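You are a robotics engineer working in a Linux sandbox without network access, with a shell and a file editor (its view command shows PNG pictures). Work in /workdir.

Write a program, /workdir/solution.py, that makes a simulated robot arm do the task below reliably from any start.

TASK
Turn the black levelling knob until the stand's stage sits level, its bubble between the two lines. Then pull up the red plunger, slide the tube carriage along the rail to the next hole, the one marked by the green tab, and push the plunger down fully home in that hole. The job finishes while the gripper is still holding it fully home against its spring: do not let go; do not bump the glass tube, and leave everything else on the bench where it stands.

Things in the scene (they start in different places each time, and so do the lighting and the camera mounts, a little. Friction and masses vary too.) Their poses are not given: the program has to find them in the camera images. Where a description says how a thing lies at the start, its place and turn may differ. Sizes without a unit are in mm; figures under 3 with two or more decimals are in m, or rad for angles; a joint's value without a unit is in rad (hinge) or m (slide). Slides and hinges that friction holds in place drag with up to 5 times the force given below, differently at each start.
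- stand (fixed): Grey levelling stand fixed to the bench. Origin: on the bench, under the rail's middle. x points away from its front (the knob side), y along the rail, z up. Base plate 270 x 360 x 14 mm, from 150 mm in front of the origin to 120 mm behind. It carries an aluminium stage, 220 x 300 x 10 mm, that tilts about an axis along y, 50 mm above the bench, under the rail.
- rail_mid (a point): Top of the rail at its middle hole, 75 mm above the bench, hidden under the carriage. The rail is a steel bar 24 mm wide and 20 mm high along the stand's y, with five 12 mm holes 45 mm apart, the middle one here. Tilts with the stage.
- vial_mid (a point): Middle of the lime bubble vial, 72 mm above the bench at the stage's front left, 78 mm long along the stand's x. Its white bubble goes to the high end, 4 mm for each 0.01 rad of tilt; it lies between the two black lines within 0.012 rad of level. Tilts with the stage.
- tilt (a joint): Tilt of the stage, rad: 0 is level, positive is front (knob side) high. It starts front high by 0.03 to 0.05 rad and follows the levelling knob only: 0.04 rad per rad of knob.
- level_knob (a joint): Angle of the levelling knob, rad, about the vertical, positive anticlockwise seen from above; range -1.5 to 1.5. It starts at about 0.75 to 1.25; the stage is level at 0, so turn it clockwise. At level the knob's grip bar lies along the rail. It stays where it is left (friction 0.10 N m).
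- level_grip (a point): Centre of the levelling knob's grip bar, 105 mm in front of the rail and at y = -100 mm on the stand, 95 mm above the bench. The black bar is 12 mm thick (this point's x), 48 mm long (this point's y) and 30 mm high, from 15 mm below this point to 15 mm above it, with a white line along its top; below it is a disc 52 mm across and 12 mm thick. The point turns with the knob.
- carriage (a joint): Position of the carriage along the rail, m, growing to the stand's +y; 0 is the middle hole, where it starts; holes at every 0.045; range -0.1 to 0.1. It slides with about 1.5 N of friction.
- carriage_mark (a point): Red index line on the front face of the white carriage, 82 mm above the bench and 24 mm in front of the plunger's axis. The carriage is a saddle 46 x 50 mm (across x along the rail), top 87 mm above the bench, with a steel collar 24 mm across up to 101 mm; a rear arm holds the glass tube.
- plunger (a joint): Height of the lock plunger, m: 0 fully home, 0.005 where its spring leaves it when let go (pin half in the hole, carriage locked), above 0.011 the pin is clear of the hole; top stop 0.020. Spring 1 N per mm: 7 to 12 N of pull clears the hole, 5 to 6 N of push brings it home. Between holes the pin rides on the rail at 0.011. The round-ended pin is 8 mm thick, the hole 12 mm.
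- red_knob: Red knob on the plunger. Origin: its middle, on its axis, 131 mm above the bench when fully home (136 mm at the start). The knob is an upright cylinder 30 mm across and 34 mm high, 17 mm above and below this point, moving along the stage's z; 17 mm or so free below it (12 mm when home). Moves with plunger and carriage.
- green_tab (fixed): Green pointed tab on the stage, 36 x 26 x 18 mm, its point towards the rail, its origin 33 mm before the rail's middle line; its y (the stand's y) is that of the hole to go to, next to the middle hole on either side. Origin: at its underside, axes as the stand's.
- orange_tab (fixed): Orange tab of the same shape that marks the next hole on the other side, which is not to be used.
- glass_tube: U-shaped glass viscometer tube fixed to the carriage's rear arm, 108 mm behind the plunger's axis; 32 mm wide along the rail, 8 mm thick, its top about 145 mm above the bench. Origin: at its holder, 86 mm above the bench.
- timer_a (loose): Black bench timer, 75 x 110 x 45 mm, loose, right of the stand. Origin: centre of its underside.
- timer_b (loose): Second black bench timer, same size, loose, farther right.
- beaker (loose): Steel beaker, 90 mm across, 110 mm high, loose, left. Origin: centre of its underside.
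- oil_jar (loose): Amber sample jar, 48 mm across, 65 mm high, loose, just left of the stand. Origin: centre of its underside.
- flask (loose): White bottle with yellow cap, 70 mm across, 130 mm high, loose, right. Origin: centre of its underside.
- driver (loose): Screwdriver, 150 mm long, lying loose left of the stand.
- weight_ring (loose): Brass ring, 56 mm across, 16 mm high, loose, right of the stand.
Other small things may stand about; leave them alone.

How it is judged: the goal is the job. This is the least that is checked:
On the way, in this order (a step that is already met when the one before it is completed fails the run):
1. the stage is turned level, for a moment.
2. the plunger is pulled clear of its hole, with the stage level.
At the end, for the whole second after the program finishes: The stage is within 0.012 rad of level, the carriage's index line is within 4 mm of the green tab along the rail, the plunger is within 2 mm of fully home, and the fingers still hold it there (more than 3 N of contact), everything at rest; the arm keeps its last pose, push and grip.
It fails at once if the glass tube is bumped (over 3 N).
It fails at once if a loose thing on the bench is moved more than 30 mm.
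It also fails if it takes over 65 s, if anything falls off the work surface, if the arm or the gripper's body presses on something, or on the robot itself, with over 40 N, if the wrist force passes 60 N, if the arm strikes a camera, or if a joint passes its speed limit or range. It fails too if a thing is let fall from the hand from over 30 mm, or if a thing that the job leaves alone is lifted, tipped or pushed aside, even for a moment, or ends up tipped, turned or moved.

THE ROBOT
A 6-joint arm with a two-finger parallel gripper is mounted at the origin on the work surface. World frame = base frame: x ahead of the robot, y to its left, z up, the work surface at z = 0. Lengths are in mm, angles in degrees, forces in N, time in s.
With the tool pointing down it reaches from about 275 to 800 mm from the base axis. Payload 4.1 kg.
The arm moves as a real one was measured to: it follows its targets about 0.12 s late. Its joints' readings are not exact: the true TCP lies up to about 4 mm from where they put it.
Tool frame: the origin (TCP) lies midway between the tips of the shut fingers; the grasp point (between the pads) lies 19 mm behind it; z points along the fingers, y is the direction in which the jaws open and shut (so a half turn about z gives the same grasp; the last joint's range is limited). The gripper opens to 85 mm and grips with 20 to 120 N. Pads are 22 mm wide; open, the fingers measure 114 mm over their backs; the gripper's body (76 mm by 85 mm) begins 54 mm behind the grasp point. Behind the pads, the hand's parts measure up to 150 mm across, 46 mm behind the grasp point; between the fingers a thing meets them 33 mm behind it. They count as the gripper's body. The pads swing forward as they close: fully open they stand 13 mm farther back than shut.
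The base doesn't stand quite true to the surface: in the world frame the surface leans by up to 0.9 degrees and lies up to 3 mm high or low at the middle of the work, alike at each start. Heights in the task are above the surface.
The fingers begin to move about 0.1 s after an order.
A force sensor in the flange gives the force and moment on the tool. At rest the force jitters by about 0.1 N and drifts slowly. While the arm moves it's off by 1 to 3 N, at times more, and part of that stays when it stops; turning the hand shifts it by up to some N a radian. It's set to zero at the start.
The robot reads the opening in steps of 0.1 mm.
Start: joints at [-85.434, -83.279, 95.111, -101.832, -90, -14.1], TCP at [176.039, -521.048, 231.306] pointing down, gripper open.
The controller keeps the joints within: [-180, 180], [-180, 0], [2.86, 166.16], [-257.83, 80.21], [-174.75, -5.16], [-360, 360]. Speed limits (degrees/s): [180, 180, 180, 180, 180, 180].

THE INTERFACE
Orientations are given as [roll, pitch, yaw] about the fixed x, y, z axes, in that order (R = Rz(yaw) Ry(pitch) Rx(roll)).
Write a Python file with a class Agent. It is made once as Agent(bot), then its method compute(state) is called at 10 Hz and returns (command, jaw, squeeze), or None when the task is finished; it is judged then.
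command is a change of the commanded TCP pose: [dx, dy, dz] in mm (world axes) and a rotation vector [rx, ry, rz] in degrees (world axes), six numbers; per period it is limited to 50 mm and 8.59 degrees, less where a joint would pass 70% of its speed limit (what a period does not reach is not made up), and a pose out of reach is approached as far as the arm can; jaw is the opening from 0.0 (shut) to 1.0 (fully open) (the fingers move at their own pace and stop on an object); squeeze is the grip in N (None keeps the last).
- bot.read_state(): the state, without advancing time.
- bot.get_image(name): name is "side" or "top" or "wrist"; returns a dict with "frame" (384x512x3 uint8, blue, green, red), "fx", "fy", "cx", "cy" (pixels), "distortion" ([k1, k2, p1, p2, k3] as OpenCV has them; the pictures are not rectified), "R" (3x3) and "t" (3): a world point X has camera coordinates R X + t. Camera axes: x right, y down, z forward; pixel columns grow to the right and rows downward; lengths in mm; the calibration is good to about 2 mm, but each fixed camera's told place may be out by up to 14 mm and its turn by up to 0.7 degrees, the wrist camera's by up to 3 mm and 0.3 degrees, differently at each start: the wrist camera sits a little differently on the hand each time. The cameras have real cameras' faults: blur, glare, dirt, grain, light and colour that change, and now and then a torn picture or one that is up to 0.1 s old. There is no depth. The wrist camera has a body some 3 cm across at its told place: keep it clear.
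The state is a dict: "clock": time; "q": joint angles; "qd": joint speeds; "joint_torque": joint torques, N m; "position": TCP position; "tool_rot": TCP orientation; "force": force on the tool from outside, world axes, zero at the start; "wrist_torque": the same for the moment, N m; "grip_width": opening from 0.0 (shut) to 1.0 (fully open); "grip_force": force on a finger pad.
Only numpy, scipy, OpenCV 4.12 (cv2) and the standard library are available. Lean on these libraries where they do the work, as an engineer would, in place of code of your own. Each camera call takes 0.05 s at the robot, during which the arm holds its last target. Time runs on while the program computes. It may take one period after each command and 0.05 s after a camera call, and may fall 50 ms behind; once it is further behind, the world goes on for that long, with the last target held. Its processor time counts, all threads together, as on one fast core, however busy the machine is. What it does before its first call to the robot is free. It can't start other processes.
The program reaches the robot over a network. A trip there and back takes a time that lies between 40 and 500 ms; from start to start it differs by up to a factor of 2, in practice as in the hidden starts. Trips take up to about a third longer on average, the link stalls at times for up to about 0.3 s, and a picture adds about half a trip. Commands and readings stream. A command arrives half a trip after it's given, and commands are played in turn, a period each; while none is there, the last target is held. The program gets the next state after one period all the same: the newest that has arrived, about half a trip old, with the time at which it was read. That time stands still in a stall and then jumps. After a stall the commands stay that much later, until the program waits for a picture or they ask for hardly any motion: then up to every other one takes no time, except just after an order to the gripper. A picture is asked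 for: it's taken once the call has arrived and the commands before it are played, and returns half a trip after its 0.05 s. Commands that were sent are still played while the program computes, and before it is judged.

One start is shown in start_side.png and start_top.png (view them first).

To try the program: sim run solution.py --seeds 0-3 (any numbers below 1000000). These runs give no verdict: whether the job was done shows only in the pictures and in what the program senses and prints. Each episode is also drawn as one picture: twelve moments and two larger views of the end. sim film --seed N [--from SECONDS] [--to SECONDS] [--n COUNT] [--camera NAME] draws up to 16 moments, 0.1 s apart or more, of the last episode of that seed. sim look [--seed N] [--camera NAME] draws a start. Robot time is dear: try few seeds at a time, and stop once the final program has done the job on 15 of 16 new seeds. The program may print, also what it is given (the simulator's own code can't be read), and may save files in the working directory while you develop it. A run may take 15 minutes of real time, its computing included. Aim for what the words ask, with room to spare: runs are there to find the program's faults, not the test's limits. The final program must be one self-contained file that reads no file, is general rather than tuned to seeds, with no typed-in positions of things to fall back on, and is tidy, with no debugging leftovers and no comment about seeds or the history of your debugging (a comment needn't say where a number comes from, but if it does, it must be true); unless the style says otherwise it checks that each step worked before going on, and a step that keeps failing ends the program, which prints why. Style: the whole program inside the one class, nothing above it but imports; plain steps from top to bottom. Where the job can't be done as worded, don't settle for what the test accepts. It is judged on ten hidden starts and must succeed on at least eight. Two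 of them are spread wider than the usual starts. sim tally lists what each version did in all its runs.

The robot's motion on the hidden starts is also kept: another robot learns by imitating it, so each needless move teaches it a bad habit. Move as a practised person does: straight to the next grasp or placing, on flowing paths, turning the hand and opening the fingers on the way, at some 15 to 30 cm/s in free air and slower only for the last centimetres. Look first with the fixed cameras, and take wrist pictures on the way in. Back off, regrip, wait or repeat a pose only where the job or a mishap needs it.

View /workdir/start_side.png

View /workdir/start_top.png

```bash
cd /workdir; ls -la; sim --help; sim run --help; sim look --help; sim film --help; nproc; python -V
```

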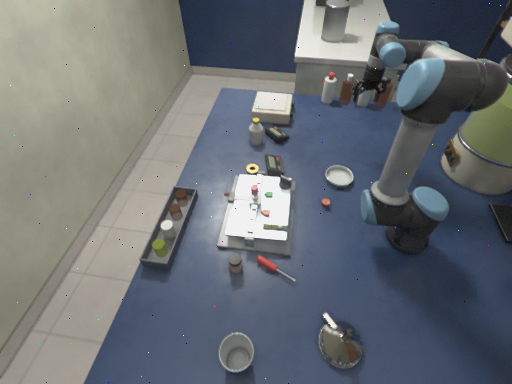

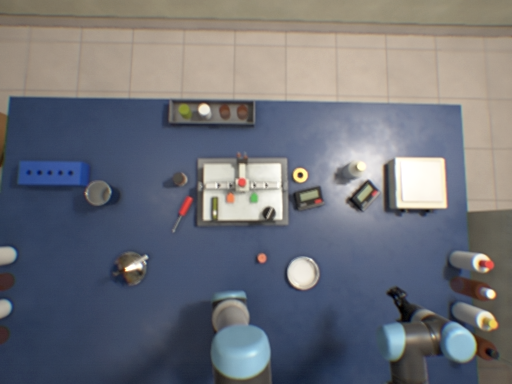

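```text
total 480
drwxr-xr-x  3 agent agent   4096 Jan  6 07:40 .
drwxr-xr-x 23 root  root    4096 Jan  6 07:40 ..
drwxr-xr-x  2 agent agent   4096 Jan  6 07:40 pics
-rw-r--r--  1 agent agent 261144 Jan  1  1970 start_side.png
-rw-r--r--  1 agent agent 216100 Jan  1  1970 start_top.png
usage: sim [-h] {run,look,film,tally} ...

positional arguments:
  {run,look,film,tally}

options:
  -h, --help            show this help message and exit
usage: sim run [-h] [--seeds SEEDS] [--film] program

positional arguments:
  program

options:
  -h, --help     show this help message and exit
  --seeds SEEDS
  --film
usage: sim look [-h] [--seed SEED] [--camera CAMERA]

options:
  -h, --help       show this help message and exit
  --seed SEED
  --camera CAMERA
usage: sim film [-h] [--seed SEED] [--from START] [--to STOP] [--n N]
                [--camera CAMERA]

options:
  -h, --help       show this help message and exit
  --seed SEED
  --from START
  --to STOP
  --n N
  --camera CAMERA
4
Python 3.13.15
```

```bash
cd /workdir; ls pics; sim look --seed 1; sim look --seed 2 --camera wrist; sim tally; python -c "
import cv2
for n,b in (('top',(180,130,320,250)),('side',(200,150,320,270))):
    i=cv2.imread(f'start_{n}.png');cv2.imwrite(f'/tmp/{n}.png',cv2.resize(i[b[1]:b[3],b[0]:b[2]],None,fx=7,fy=7,interpolation=cv2.INTER_CUBIC))"; ls pics
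```

View /tmp/top.png

View /tmp/side.png

```text
picture: /workdir/pics/look_1.png
picture: /workdir/pics/look_2.png
no runs yet
look_1.png
look_2.png
```

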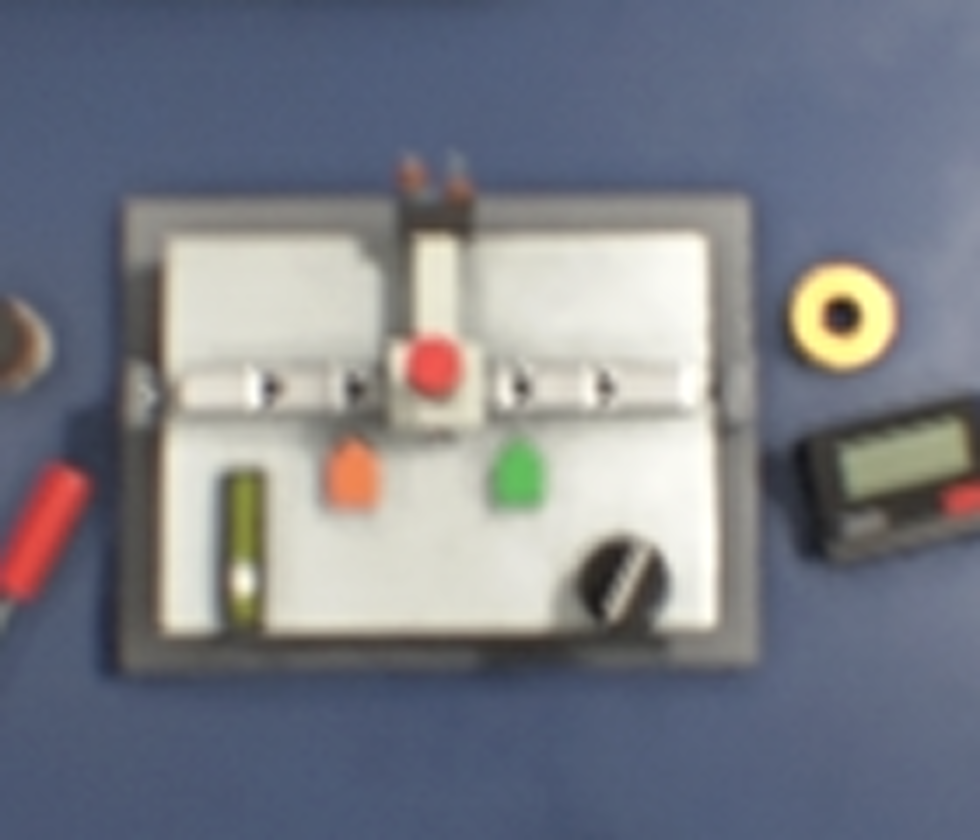

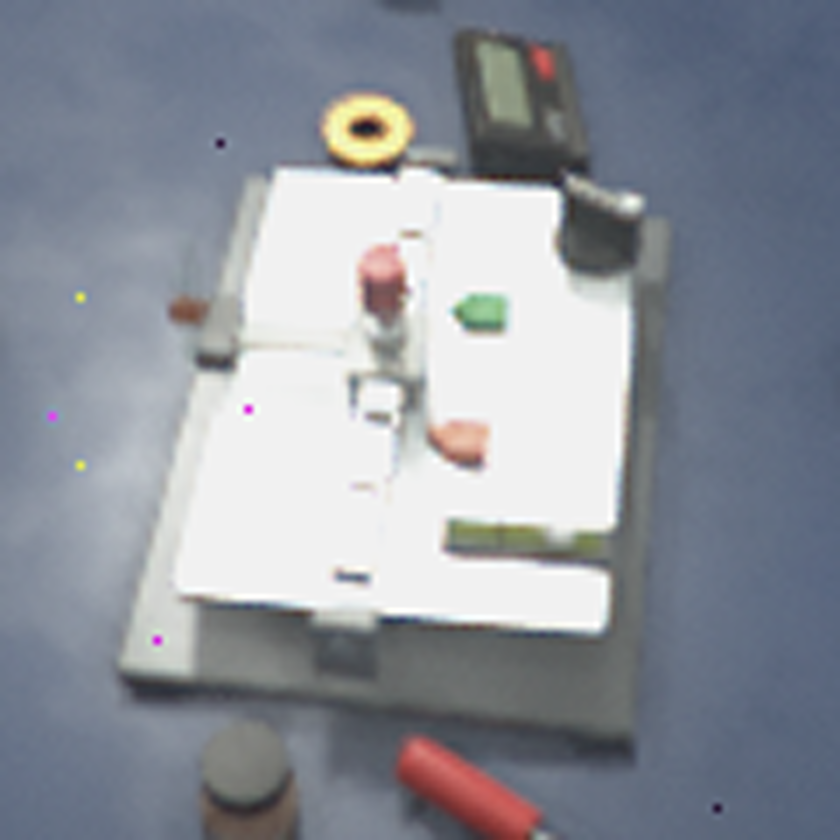

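View /workdir/pics/look_1.png

View /workdir/pics/look_2.png

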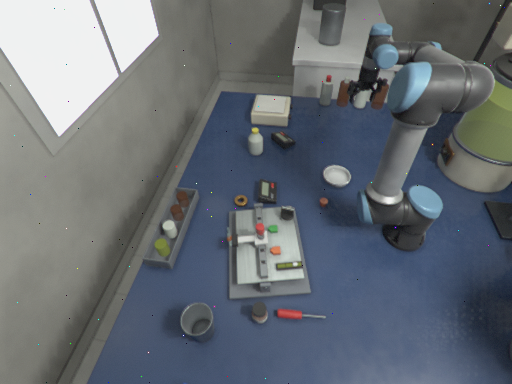

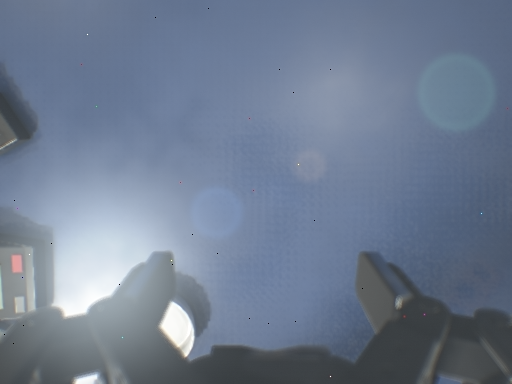

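```bash
cd /workdir; mkdir -p data; cat > probe.py <<'E'
import numpy as np, pickle, time, os
class Agent:
    def __init__(s,bot): s.bot=bot
    def compute(s,st):
        d={'st':st}
        for n in('top','side','wrist'):
            d[n]=s.bot.get_image(n); print(n,s.bot.read_state()['clock'])
        np.set_printoptions(precision=3,suppress=True)
        print(st)
        for n in('top','side','wrist'):
            c=d[n];print(n,{k:v for k,v in c.items() if k!='frame'}, -np.array(c['R']).T@c['t'])
        k=len([f for f in os.listdir('/workdir/data') if f.startswith('p')])
        pickle.dump(d,open(f'/workdir/data/p{time.time():.3f}.pk','wb'))
E
sim run probe.py --seeds 0-1; ls data
```

```text
seed 0: ran (1.79 s)
  peaks (forces smoothed over 0.04 s; joint_speed as a share of its limit): {'wrist_N': 0.02, 'joint_speed': 0.0}
  printed:
    top 0.1333
    side 0.2667
    wrist 0.4583
    {'clock': 0.0, 'q': array([ -85.434,  -83.279,   95.111, -101.832,  -90.   ,  -14.102]), 'qd': array([ 0.043, -0.036, -0.111, -0.026, -0.114,  0.012]), 'joint_torque': array([ -0.075, -27.213, -22.727,  -2.55 ,   0.003,   0.008]), 'position': array([ 176.035, -521.046,  231.302]), 'tool_rot': array([180.   ,   0.001, -71.333]), 'force': array([0., 0., 0.]), 'wrist_torque': array([-0.   , -0.001,  0.   ]), 'grip_force': 0.0, 'grip_width': 0.9998360655737705}
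    top {'fx': 313.44800000000004, 'fy': 313.03200000000004, 'cx': 255.484, 'cy': 190.44400000000002, 'distortion': array([-0.051,  0.063, -0.   ,  0.001, -0.022]), 'R': array([[-0.013, -1.   , -0.009],
           [-0.993,  0.014, -0.12 ],
           [ 0.12 ,  0.007, -0.993]]), 't': array([ -71.758,  588.967, 1176.379])} [ 442.187  -88.258 1237.974]
    side {'fx': 292.944, 'fy': 292.98400000000004, 'cx': 257.092, 'cy': 187.996, 'distortion': array([-0.033,  0.037,  0.   , -0.   , -0.013]), 'R': array([[-0.981, -0.192,  0.021],
           [-0.157,  0.732, -0.663],
           [ 0.112, -0.654, -0.748]]), 't': array([ 546.563,  207.779, 1096.523])} [445.937 669.855 946.942]
    wrist {'fx': 315.384, 'fy': 314.608, 'cx': 258.276, 'cy': 197.524, 'distortion': array([-0.054,  0.057,  0.   ,  0.   , -0.019]), 'R': array([[-0.948, -0.319,  0.   ],
           [-0.307,  0.911,  0.277],
           [-0.089,  0.262, -0.961]]), 't': array([  1.972, 492.79 , 531.992])} [ 200.24  -587.703  374.661]
seed 1: ran (1.72 s)
  peaks (forces smoothed over 0.04 s; joint_speed as a share of its limit): {'wrist_N': 0.02, 'joint_speed': 0.0}
  printed:
    top 0.1167
    side 0.25
    wrist 0.3917
    {'clock': 0.0, 'q': array([ -85.434,  -83.279,   95.111, -101.832,  -90.   ,  -14.1  ]), 'qd': array([-0.019,  0.008, -0.098,  0.008,  0.059,  0.091]), 'joint_torque': array([ -0.071, -27.239, -22.717,  -2.547,   0.025,   0.019]), 'position': array([ 176.042, -521.051,  231.309]), 'tool_rot': array([180.   ,  -0.001, -71.333]), 'force': array([0., 0., 0.]), 'wrist_torque': array([0.009, 0.006, 0.003]), 'grip_force': 0.0, 'grip_width': 0.9998360655737705}
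    top {'fx': 313.44800000000004, 'fy': 313.03200000000004, 'cx': 255.484, 'cy': 190.44400000000002, 'distortion': array([-0.051,  0.063, -0.   ,  0.001, -0.022]), 'R': array([[-0.02 , -1.   , -0.019],
           [-0.991,  0.022, -0.13 ],
           [ 0.13 ,  0.016, -0.991]]), 't': array([ -43.221,  575.423, 1189.328])} [ 414.839  -74.814 1252.914]
    side {'fx': 292.944, 'fy': 292.98400000000004, 'cx': 257.092, 'cy': 187.996, 'distortion': array([-0.033,  0.037,  0.   , -0.   , -0.013]), 'R': array([[-0.988, -0.153, -0.009],
           [-0.109,  0.742, -0.662],
           [ 0.108, -0.653, -0.749]]), 't': array([ 554.153,  178.981, 1119.233])} [445.781 683.198 962.457]
    wrist {'fx': 315.384, 'fy': 314.608, 'cx': 258.276, 'cy': 197.524, 'distortion': array([-0.054,  0.057,  0.   ,  0.   , -0.019]), 'R': array([[-0.948, -0.319,  0.   ],
           [-0.307,  0.911,  0.277],
           [-0.089,  0.262, -0.961]]), 't': array([  1.97 , 492.791, 531.989])} [ 200.238 -587.703  374.658]
2 run
p1799221340.833.pk
p1799221341.497.pk
```

```bash
cd /workdir; for s in $(seq 0 23); do sim look --seed $s --camera top >/dev/null; cp pics/look_$s.png data/top_$s.png; done; python -c "
import cv2,numpy as np
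ims=[cv2.resize(cv2.imread(f'data/top_{s}.png')[100:280,140:360],None,fx=1.5,fy=1.5,interpolation=cv2.INTER_CUBIC) for s in range(24)]
cv2.imwrite('/tmp/m.png',np.vstack([np.hstack(ims[i:i+6]) for i in range(0,24,6)]))"
```

View /tmp/m.png

```text
cp: cannot stat 'pics/look_0.png': No such file or directory
[ WARN:0@0.007] global loadsave.cpp:275 findDecoder imread_('data/top_0.png'): can't open/read file: check file path/integrity
Traceback (most recent call last):
  File "<string>", line 3, in <module>
    ims=[cv2.resize(cv2.imread(f'data/top_{s}.png')[100:280,140:360],None,fx=1.5,fy=1.5,interpolation=cv2.INTER_CUBIC) for s in range(24)]
                    ~~~~~~~~~~~~~~~~~~~~~~~~~~~~~~~^^^^^^^^^^^^^^^^^
TypeError: 'NoneType' object is not subscriptable
```

```text
The path /tmp/m.png does not exist. Please provide a valid path.
```

```bash
cd /workdir; ls pics; sim look --seed 24 --camera top; cp pics/look_24.png data/top_0.png; python -c "
import cv2,numpy as np
ims=[cv2.resize(cv2.imread(f'data/top_{s}.png')[100:280,140:360],None,fx=1.5,fy=1.5,interpolation=cv2.INTER_CUBIC) for s in range(24)]
cv2.imwrite('/tmp/m.png',np.vstack([np.hstack(ims[i:i+6]) for i in range(0,24,6)]))"
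```

View /tmp/m.png

```text
look_1.png
look_10.png
look_11.png
look_12.png
look_13.png
look_14.png
look_15.png
look_16.png
look_17.png
look_18.png
look_19.png
look_2.png
look_20.png
look_21.png
look_22.png
look_23.png
look_24.png
look_25.png
look_26.png
look_3.png
look_4.png
look_5.png
look_6.png
look_7.png
look_8.png
look_9.png
picture: /workdir/pics/look_27.png
```

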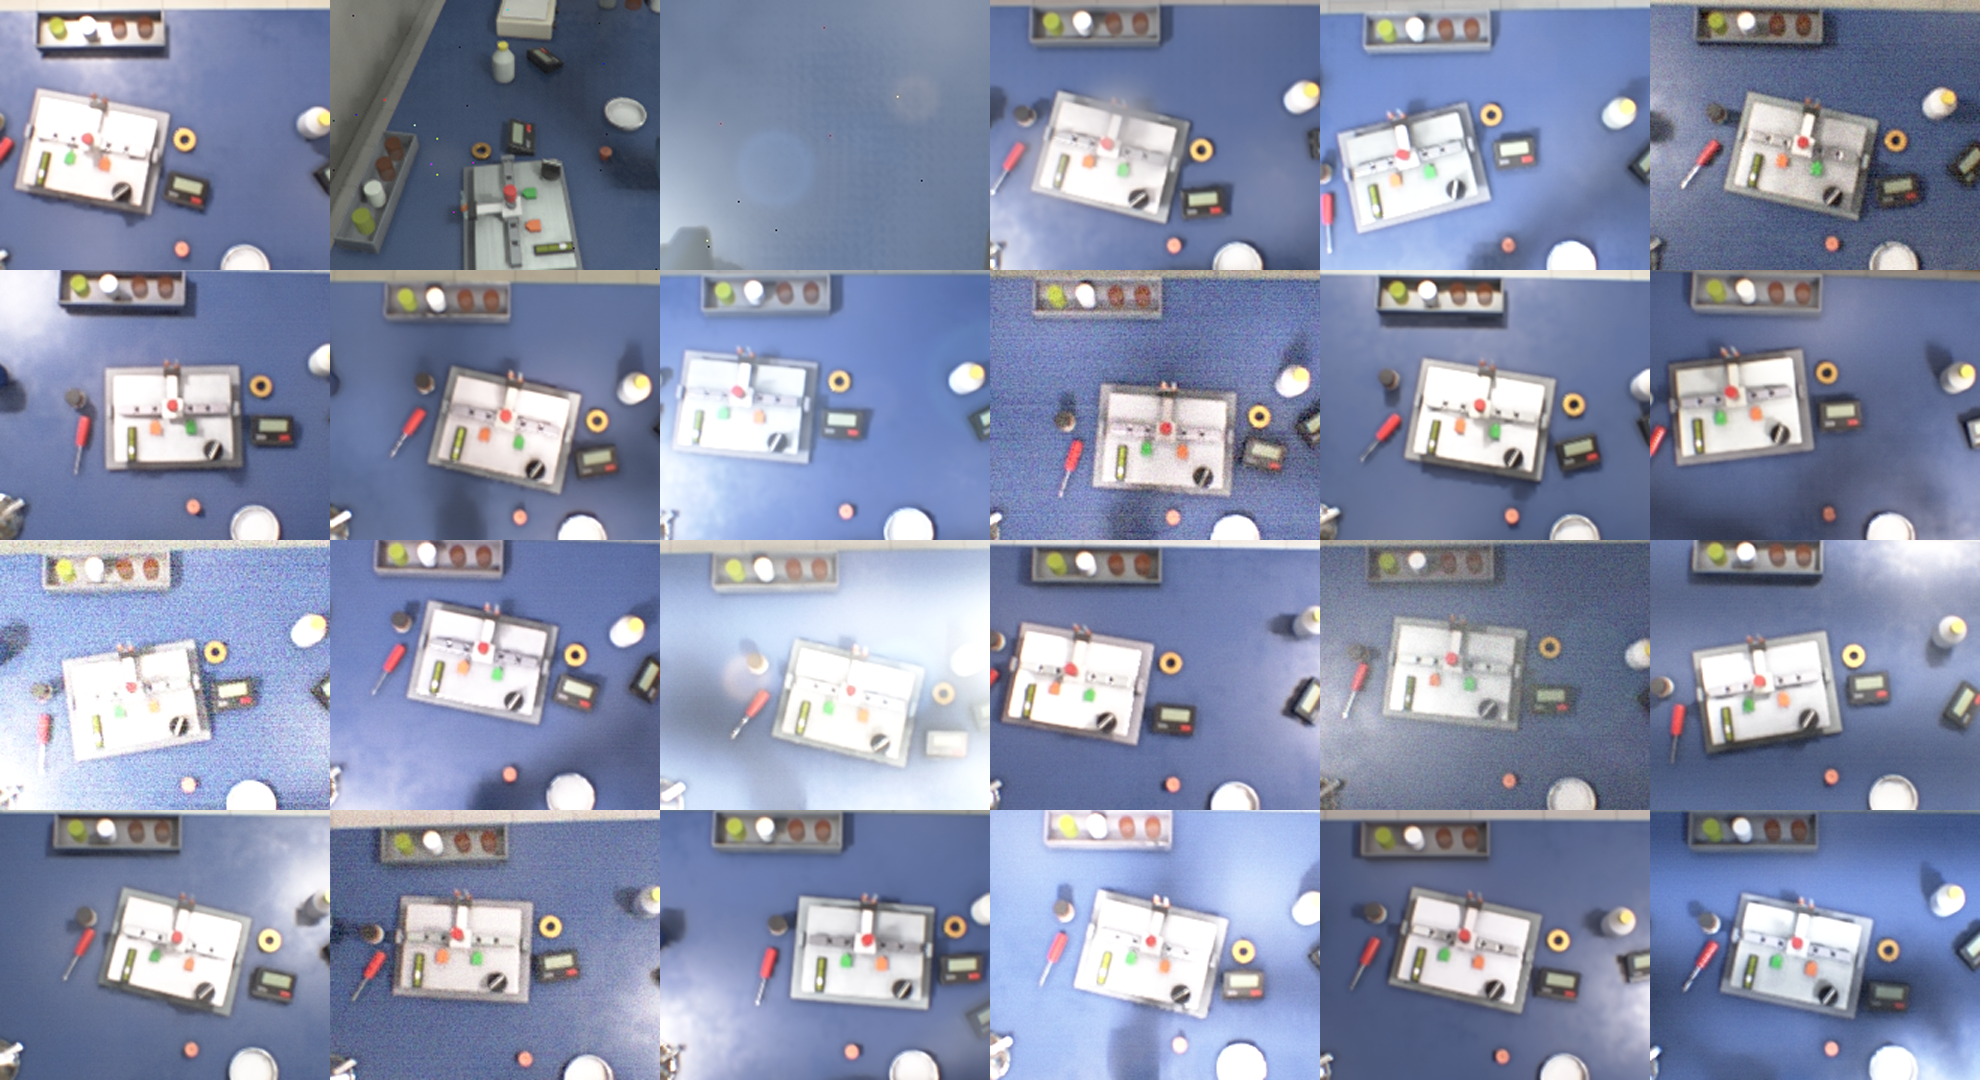

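```bash
cd /workdir; rm data/top_*; for s in $(seq 3 27); do cp pics/look_$s.png data/top_$s.png; done
cat > coarse.py <<'E'
import numpy as np, cv2
from scipy.spatial.transform import Rotation
def project(v,P):
    return cv2.projectPoints(np.asarray(P,float).reshape(-1,3),cv2.Rodrigues(np.asarray(v['R']))[0],np.asarray(v['t'],float),np.array([[v['fx'],0,v['cx']],[0,v['fy'],v['cy']],[0,0,1]]),np.asarray(v['distortion']))[0].reshape(-1,2)
def rz(a): return Rotation.from_euler('z',a,degrees=True).as_matrix()
def feat(img):
    lab=cv2.cvtColor(img,cv2.COLOR_BGR2Lab).astype(np.float32)*np.float32([1,3,1.5])
    return cv2.GaussianBlur(lab,(0,0),1)-cv2.GaussianBlur(lab,(0,0),5)
S=4.
def template(yaw,side):
    n=60;img=np.full((2*n+1,2*n+1,3),(140,95,75),np.uint8)
    def px(p): return np.int32(np.round(((np.array(p)@rz(yaw)[:2,:2].T)[...,::-1]/S+n)*16))
    def box(x0,x1,y0,y1,c): cv2.fillConvexPoly(img,px([[x0,y0],[x1,y0],[x1,y1],[x0,y1]]),c,cv2.LINE_AA,4)
    def disc(x,y,r,c): cv2.circle(img,tuple(px([x,y])),int(r/S*16),c,-1,cv2.LINE_AA,4)
    box(-143,114,-171,171,(130,130,130));box(-135,83,-148,148,(215,215,215))
    box(-62,-30,45*side-11,45*side+11,(90,190,80));box(-62,-30,-45*side-11,-45*side+11,(100,140,240))
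    box(-128,-50,97,113,(50,130,110));disc(-105,-100,25,(50,50,50));disc(8,0,15,(80,80,230))
    return feat(img)[12:-12,8:-8]
T={(y,s):template(y,s) for y in range(-36,37,3) for s in(-1,1)}
def find(v):
    xs=np.arange(150,950,S);ys=np.arange(-600,600,S)
    X,Y=np.meshgrid(xs,ys,indexing='ij')
    uv=project(v,np.stack([X,Y,X*0+70],-1)).reshape(*X.shape,2).astype(np.float32)
    f=feat(cv2.remap(v['frame'],uv,None,cv2.INTER_LINEAR))
    r=[]
    for (y,s),t in T.items():
        _,m,_,(j,i)=cv2.minMaxLoc(cv2.matchTemplate(f,t,cv2.TM_CCOEFF_NORMED))
        r.append((m,xs[i+t.shape[0]//2],ys[j+t.shape[1]//2],y,s))
    b=max(r);return b,max(q for q in r if q[4]!=b[4])[0]
if __name__=='__main__':
    import pickle,glob,time
    v=pickle.load(open(sorted(glob.glob('data/p*'))[0],'rb'))['top']
    for s in range(3,28):
        v['frame']=cv2.imread(f'data/top_{s}.png');t=time.process_time();print(s,find(v),time.process_time()-t)
E
python coarse.py
```

```text
3 ((0.6677790284156799, np.float64(542.0), np.float64(80.0), -15, -1), 0.49375680088996887) 0.27931913900000005
4 ((0.5537488460540771, np.float64(518.0), np.float64(160.0), 12, -1), 0.4078054130077362) 0.28167963900000004
5 ((0.6579233407974243, np.float64(542.0), np.float64(0.0), -12, -1), 0.4316486418247223) 0.2828903690000002
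6 ((0.6408751010894775, np.float64(562.0), np.float64(-52.0), 0, -1), 0.4771018326282501) 0.26753770399999977
7 ((0.7198716402053833, np.float64(534.0), np.float64(-60.0), -15, -1), 0.5156852602958679) 0.2647661819999998
8 ((0.5722986459732056, np.float64(598.0), np.float64(176.0), -6, 1), 0.4401482045650482) 0.26734477300000004
9 ((0.7817364931106567, np.float64(506.0), np.float64(-60.0), -6, 1), 0.5589426755905151) 0.27254422599999995
10 ((0.7084590196609497, np.float64(562.0), np.float64(-20.0), -9, -1), 0.5176199674606323) 0.2707176539999998
11 ((0.6465998888015747, np.float64(598.0), np.float64(168.0), 6, 1), 0.4514860212802887) 0.26175986100000026
12 ((0.5326701402664185, np.float64(530.0), np.float64(48.0), 9, 1), 0.47212833166122437) 0.28202863800000033
13 ((0.6740589737892151, np.float64(630.0), np.float64(-4.0), -12, -1), 0.5079710483551025) 0.27491010599999965
14 ((0.7074883580207825, np.float64(522.0), np.float64(-96.0), -15, 1), 0.509674608707428) 0.2744793139999997
15 ((0.6253582835197449, np.float64(582.0), np.float64(168.0), -12, -1), 0.44656455516815186) 0.28278148799999947
16 ((0.6904493570327759, np.float64(606.0), np.float64(48.0), -6, -1), 0.48435738682746887) 0.27288337400000007
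17 ((0.6314873695373535, np.float64(554.0), np.float64(100.0), 9, 1), 0.4712330400943756) 0.2745132770000005
18 ((0.7077473402023315, np.float64(582.0), np.float64(-64.0), -15, 1), 0.554084837436676) 0.2734350550000002
19 ((0.5922831296920776, np.float64(590.0), np.float64(56.0), -3, -1), 0.3861484229564667) 0.2608348300000003
20 ((0.6848881840705872, np.float64(574.0), np.float64(-136.0), -6, 1), 0.47474345564842224) 0.27020336300000025
21 ((0.678516685962677, np.float64(574.0), np.float64(-24.0), -15, 1), 0.4816100597381592) 0.28162528899999995
22 ((0.7099790573120117, np.float64(586.0), np.float64(16.0), -15, 1), 0.5061634182929993) 0.28411956900000046
23 ((0.7231406569480896, np.float64(570.0), np.float64(12.0), -12, 1), 0.5006841421127319) 0.2846620599999996
24 ((0.6344233751296997, np.float64(558.0), np.float64(156.0), -12, 1), 0.45803114771842957) 0.2826096800000002
25 ((0.6403515934944153, np.float64(522.0), np.float64(0.0), 3, 1), 0.47778043150901794) 0.2817270479999996
26 ((0.6647921800613403, np.float64(618.0), np.float64(-8.0), -15, -1), 0.5267961025238037) 0.28019960700000013
27 ((0.7213378548622131, np.float64(538.0), np.float64(-60.0), -3, -1), 0.5127806663513184) 0.2661318530000001
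```

```bash
cd /workdir; { sed '/^if __name__/,$d' coarse.py; cat <<'E'
import pickle,time
class Agent:
    def __init__(s,bot): s.bot=bot; s.g=None
    def compute(s,st):
        s.st=st
        if s.g is None: s.g=s.run()
        return next(s.g,None)
    def move(s,p,yaw,n,jaw):
        d=np.r_[p,yaw]-s.c;c0=s.c.copy()
        for k in range(1,n+1):
            u=(1-np.cos(np.pi*k/n))/2;e=c0+d*u-s.c;s.c=s.c+e
            yield [*e[:3],0,0,e[3]],jaw,20
            print(s.st['clock'],s.c.round(1),s.st['position'].round(1),s.st['tool_rot'].round(1),s.st['force'].round(1),round(s.st['grip_width']*85,1))
    def run(s):
        s.c=np.r_[s.st['position'],s.st['tool_rot'][2]]
        v=s.bot.get_image('top');(m,x,y,yaw,side),_=find(v);D={'top':v,'pose':(x,y,yaw,side),'w':[]}
        print(m,x,y,yaw,side)
        for p,a,n,j in(((-105,-100,190),-33,25,.6),((-105,-100,150),-33,5,.6),((-30,-30,200),0,10,.7),((0,0,185),0,5,.7)):
            yield from s.move(rz(yaw)@p+(x,y,0),yaw+a,n,j)
            yield from s.move(s.c[:3],s.c[3],2,j)
            D['w'].append((s.bot.get_image('wrist'),s.bot.read_state()))
        pickle.dump(D,open(f'/workdir/data/w{time.time():.3f}.pk','wb'))
E
} > probe2.py; sim run probe2.py --seeds 0-2 > /tmp/o; head -70 /tmp/o; python -c "
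import cv2,numpy as np,pickle,glob
cv2.imwrite('/tmp/m.png',np.vstack([np.hstack([w[0]['frame'] for w in pickle.load(open(f,'rb'))['w']]) for f in sorted(glob.glob('data/w*'))]))"
```

View /tmp/m.png

```text
seed 0: ran (7.67 s, 0.24 s of it while the program computed)
  peaks (forces smoothed over 0.04 s; joint_speed as a share of its limit): {'wrist_N': 0.71, 'joint_speed': 0.27}
  printed:
    0.6582547426223755 554.0 56.0 -15 -1
    0.475 [ 177.  -519.   231.1  -71.2] [ 176.  -521.1  231.3] [180.   -0.  -71.3] [ 0.  -0.1 -0.2] 85.0
    0.575 [ 180.  -513.1  230.7  -71. ] [ 176.4 -520.4  231.2] [180.   -0.  -71.3] [-0.3  0.  -0.6] 82.6
    0.675 [ 184.8 -503.2  229.9  -70.5] [ 177.8 -517.4  230.9] [-180.     0.   -71.2] [-0.9 -0.3  0.1] 69.4
    0.7667 [ 191.5 -489.7  228.7  -69.9] [ 180.7 -511.6  230.5] [180.    0.  -70.9] [-1.3 -0.7  0.6] 56.3
    0.875 [ 200.  -472.6  227.4  -69.1] [ 186.2 -500.6  229.6] [180.    0.  -70.4] [-0.7 -0.6 -0.3] 51.1
    0.975 [ 210.  -452.3  225.7  -68.2] [ 193.1 -486.7  228.5] [180.    0.  -69.8] [-1.2 -0.7 -0.3] 50.9
    1.0667 [ 221.5 -429.   223.8  -67.1] [ 200.5 -471.9  227.4] [180.    0.  -69.1] [-0.9  0.1  0.1] 50.9
    1.175 [ 234.2 -403.2  221.7  -65.9] [ 211.2 -450.4  225.6] [180.    0.  -68.1] [-0.6 -1.1 -0. ] 50.9
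    1.275 [ 248.  -375.3  219.4  -64.6] [ 222.8 -427.3  223.8] [180.   0. -67.] [-1.3 -0.6  0.1] 50.9
    1.3667 [ 262.6 -345.7  217.   -63.3] [ 234.5 -403.8  221.9] [180.    0.  -65.9] [-1.2  1.1 -0.7] 50.9
    1.475 [ 277.9 -314.8  214.5  -61.9] [ 249.5 -373.7  219.5] [180.    0.  -64.6] [-1.1 -0.2  0.1] 50.9
    1.575 [ 293.5 -283.2  211.9  -60.4] [ 264.2 -344.1  217.1] [180.    0.  -63.2] [-1.6 -0.  -0. ] 50.9
    1.675 [ 309.2 -251.3  209.4  -58.9] [ 279.5 -313.4  214.6] [180.   -0.  -61.8] [-1.6 -0.8 -0. ] 50.9
    1.775 [ 324.9 -219.7  206.8  -57.5] [ 295.1 -281.9  212. ] [180.   -0.  -60.3] [-1.8  0.7 -0.3] 50.9
    1.875 [ 340.1 -188.8  204.3  -56.1] [ 310.8 -250.3  209.4] [180.   -0.  -58.9] [-1.3 -0.3 -0. ] 50.9
    1.975 [ 354.7 -159.2  201.9  -54.7] [ 326.3 -218.9  206.8] [-180.    -0.   -57.4] [-1.7 -0.8  0. ] 50.9
    2.075 [ 368.5 -131.2  199.6  -53.4] [ 341.4 -188.2  204.3] [-180.   -0.  -56.] [-2.  -0.2 -0.2] 50.9
    2.1583 [ 381.3 -105.4  197.5  -52.2] [ 353.5 -163.6  202.3] [-180.    -0.   -54.9] [-2.6  0.1 -0.5] 50.9
    2.275 [392.7 -82.2 195.6 -51.2] [ 369.4 -131.1  199.6] [-180.    -0.   -53.4] [-1.8  0.5  0.3] 50.9
    2.375 [402.8 -61.9 193.9 -50.2] [ 381.9 -105.5  197.5] [-180.    -0.   -52.2] [-3.2 -0.3 -0. ] 50.9
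    2.475 [411.2 -44.8 192.6 -49.4] [393.2 -82.5 195.7] [-180.    -0.   -51.1] [-2.9  0.2 -0.3] 50.9
    2.575 [417.9 -31.2 191.5 -48.8] [403.  -62.3 194. ] [-180.    -0.   -50.2] [-2.9 -0.3  0.2] 50.9
    2.675 [422.8 -21.4 190.6 -48.4] [411.2 -45.4 192.6] [-180.     0.   -49.4] [-2.5  0.3 -0.3] 50.9
    2.775 [425.7 -15.4 190.2 -48.1] [417.7 -32.  191.5] [-180.     0.   -48.8] [-2.4  0.4 -0.9] 50.9
    2.875 [426.7 -13.4 190.  -48. ] [422.4 -22.3 190.7] [-180.     0.   -48.4] [-2.6 -0.2 -0.3] 50.9
    2.975 [426.7 -13.4 190.  -48. ] [425.2 -16.4 190.2] [-180.     0.   -48.1] [-2.7  0.1 -0.1] 50.9
    3.075 [426.7 -13.4 190.  -48. ] [426.4 -14.1 190.1] [-180.    0.  -48.] [-2.5  0.1 -0.2] 50.9
    3.3417 [426.7 -13.4 186.2 -48. ] [426.7 -13.4 190. ] [180.   0. -48.] [-2.8 -0.5 -0.2] 50.9
    3.45 [426.7 -13.4 176.2 -48. ] [426.8 -13.4 188.6] [-180.   -0.  -48.] [-3.2 -0.2  0.6] 50.9
    3.55 [426.7 -13.4 163.8 -48. ] [426.9 -13.5 183. ] [-180.   -0.  -48.] [-2.8 -0.3  0.4] 50.9
    3.65 [426.7 -13.4 153.8 -48. ] [426.9 -13.5 173. ] [-180.   -0.  -48.] [-3.1  0.1 -0. ] 50.9
    3.75 [426.7 -13.4 150.  -48. ] [426.8 -13.4 162.6] [180.   0. -48.] [-2.8  0.1 -0.2] 50.9
    3.85 [426.7 -13.4 150.  -48. ] [426.6 -13.4 154.5] [180.   0. -48.] [-2.7 -0.2  0. ] 50.9
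    3.9417 [426.7 -13.4 150.  -48. ] [426.6 -13.4 151.1] [180.   0. -48.] [-3.1  0.4 -0.5] 50.9
    4.2 [428.9 -12.2 151.2 -47.2] [426.7 -13.4 150. ] [180.   0. -48.] [-3.   0.4  0.4] 50.9
    4.3083 [435.3  -8.8 154.8 -44.8] [427.5 -13.  150.5] [180.    0.  -47.7] [-2.9  0.  -0.3] 54.5
    4.4 [445.4  -3.5 160.3 -41.2] [430.3 -11.5 152. ] [180.    0.  -46.7] [-4.1 -0.2 -0.4] 59.5
    4.5083 [458.    3.2 167.3 -36.6] [437.5  -7.7 156. ] [180.   0. -44.] [-3.7 -0.5 -0.7] 59.5
    4.6083 [472.   10.7 175.  -31.5] [447.6  -2.4 161.6] [180.    0.  -40.3] [-4.3 -0.2 -0.4] 59.5
    4.7083 [486.   18.1 182.7 -26.4] [460.2   4.2 168.6] [180.    0.  -35.8] [-4.8 -1.4  0.1] 59.5
    4.8083 [498.6  24.9 189.7 -21.8] [473.9  11.4 176.1] [180.    0.  -30.8] [-5.2 -1.7 -0.4] 59.5
    4.9083 [508.6  30.2 195.2 -18.2] [487.4  18.6 183.6] [-180.    -0.   -25.9] [-4.7 -1.4 -0.1] 59.5
    5.0083 [515.   33.6 198.8 -15.8] [499.4  25.1 190.1] [-180.    -0.   -21.6] [-5.1 -1.8 -0.2] 59.5
    5.0917 [517.3  34.8 200.  -15. ] [507.3  29.4 194.5] [-180.    -0.   -18.7] [-6.2 -1.4 -0.8] 59.5
    5.2083 [517.3  34.8 200.  -15. ] [514.4  33.2 198.4] [-180.    -0.   -16.1] [-6.  -2.2 -0.4] 59.5
    5.3083 [517.3  34.8 200.  -15. ] [516.7  34.4 199.7] [-180.    -0.   -15.3] [-5.9 -2.  -0.7] 59.5
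    5.5667 [520.8  36.8 198.6 -15. ] [517.3  34.8 200. ] [180.  -0. -15.] [-6.7 -2.2 -0.3] 59.5
    5.6667 [530.   42.1 194.8 -15. ] [518.6  35.6 199.5] [180.  -0. -15.] [-6.2 -2.1  0.3] 59.5
    5.7667 [541.3  48.7 190.2 -15. ] [523.3  38.2 197.7] [180.  -0. -15.] [-6.8 -2.5  0.2] 59.5
    5.8667 [550.5  54.  186.4 -15. ] [532.1  43.2 194.2] [-180.   -0.  -15.] [-6.4 -2.7  0.4] 59.5
    5.9667 [554.  56. 185. -15.] [542.2  49.1 190. ] [-180.   -0.  -15.] [-5.8 -2.1  0.9] 59.5
    6.0583 [554.  56. 185. -15.] [549.2  53.2 186.9] [-180.    0.  -15.] [-5.8 -1.6 -0.2] 59.5
    6.1583 [554.  56. 185. -15.] [552.9  55.4 185.4] [-180.    0.  -15.] [-6.2 -1.7 -0.1] 59.5
seed 1: ran (7.57 s, 0.23 s of it while the program computed)
  peaks (forces smoothed over 0.04 s; joint_speed as a share of its limit): {'wrist_N': 0.72, 'joint_speed': 0.31}
  printed:
    0.5546098947525024 518.0 160.0 12 -1
    0.4417 [ 177.1 -518.8  231.1  -71.1] [ 176.1 -521.   231.3] [180.   -0.  -71.3] [-0.1 -0.3 -0. ] 85.0
    0.5417 [ 180.1 -512.2  230.7  -70.5] [ 176.5 -520.1  231.2] [180.   -0.  -71.2] [-0.1 -0.3  0.2] 80.6
    0.6333 [ 185.2 -501.3  229.9  -69.6] [ 178.1 -516.6  230.9] [180.    0.  -70.9] [-0.3 -0.4 -0.3] 68.3
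    0.7417 [ 192.1 -486.3  228.8  -68.2] [ 182.  -508.3  230.3] [180.    0.  -70.2] [-0.5 -0.4 -0.6] 52.6
    0.8333 [ 200.9 -467.4  227.4  -66.5] [ 187.1 -497.4  229.5] [180.    0.  -69.2] [-0.5 -0.6  0.3] 50.9
    0.9417 [ 211.3 -445.   225.7  -64.5] [ 195.1 -480.1  228.3] [-180.     0.   -67.7] [-0.5  0.1 -0. ] 50.9
    1.0333 [ 223.2 -419.3  223.8  -62.2] [ 203.6 -462.1  227. ] [-180.    0.  -66.] [-0.1 -0.1  0.8] 50.9
    1.1333 [ 236.4 -390.8  221.7  -59.7] [ 213.7 -440.5  225.5] [180.    0.  -64.1] [-0.6 -0.1 -0.2] 50.9
    1.2333 [ 250.7 -359.9  219.4  -56.9] [ 225.7 -415.   223.7] [180.    0.  -61.8] [ 0.1  0.3 -0. ] 50.9
```

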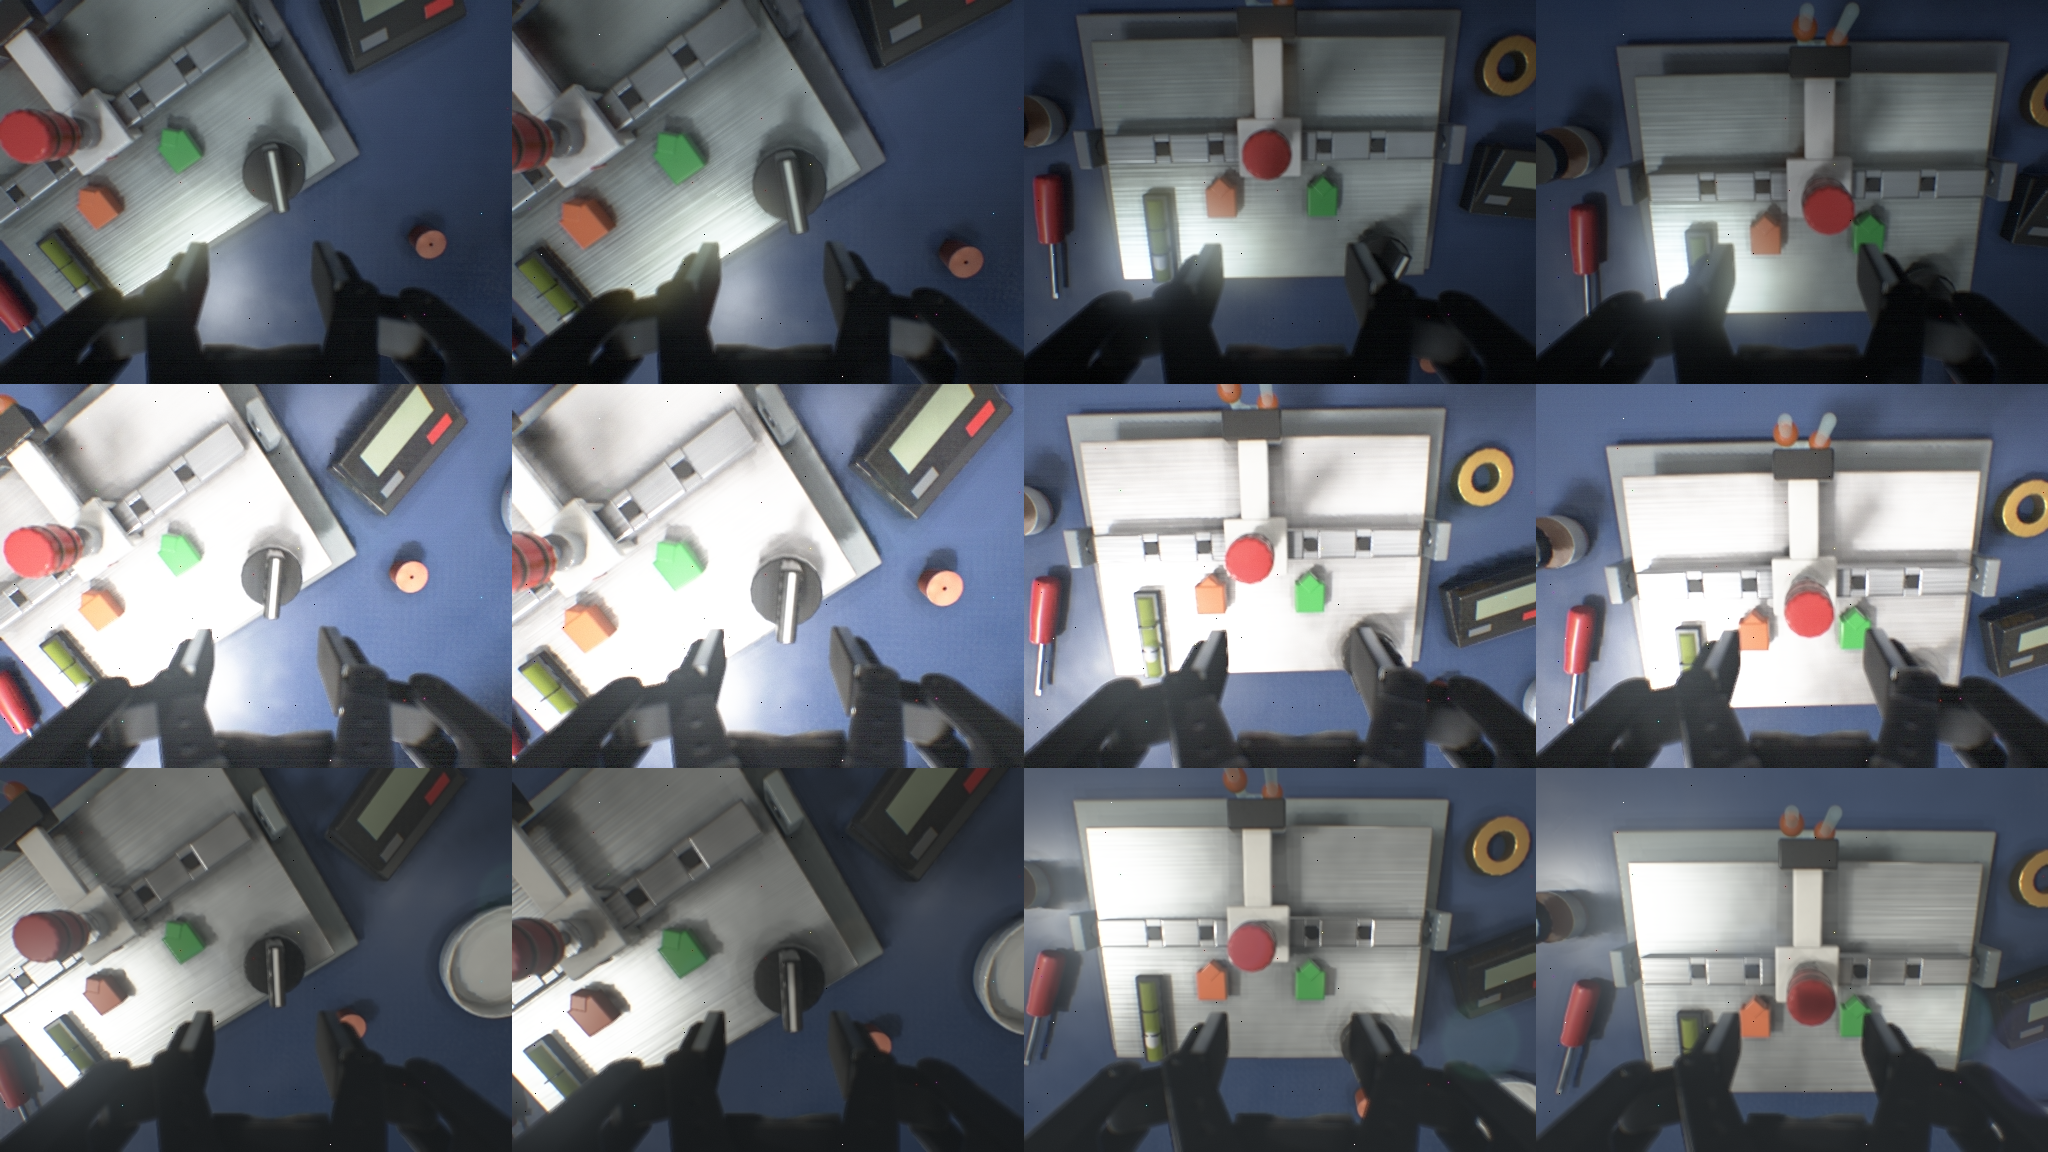

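```bash
cd /workdir; cat > /tmp/r.py <<'E'
import sys;sys.path.insert(0,'/workdir')
from coarse import *
import pickle,glob
D=pickle.load(open(sorted(glob.glob('data/w*'))[2],'rb'));x,y,yaw,side=D['pose'];print(D['pose'])
out=[]
for k,z in((2,55),(2,73)):
    v=D['w'][k][0]
    X,Y=np.meshgrid(np.arange(150,-170,-1/3),np.arange(190,-190,-1/2.),indexing='ij')
    X,Y=np.meshgrid(np.arange(150,-170,-.4),np.arange(190,-190,-.4),indexing='ij')
    P=np.stack([X,Y,X*0+z],-1)@rz(yaw).T+(x,y,0)
    uv=project(v,P).reshape(*X.shape,2).astype(np.float32)
    out.append(cv2.remap(v['frame'],uv,None,cv2.INTER_CUBIC))
cv2.imwrite('/tmp/m.png',np.hstack(out))
fs=sorted(glob.glob('data/w*'))
cv2.imwrite('/tmp/m2.png',np.hstack([cv2.resize(pickle.load(open(f,'rb'))['w'][0][0]['frame'][110:240,220:330],None,fx=5,fy=5,interpolation=cv2.INTER_CUBIC) for f in fs]))
E
python /tmp/r.py
```

View /tmp/m.png

View /tmp/m2.png

```text
(np.float64(558.0), np.float64(-24.0), -12, -1)
```

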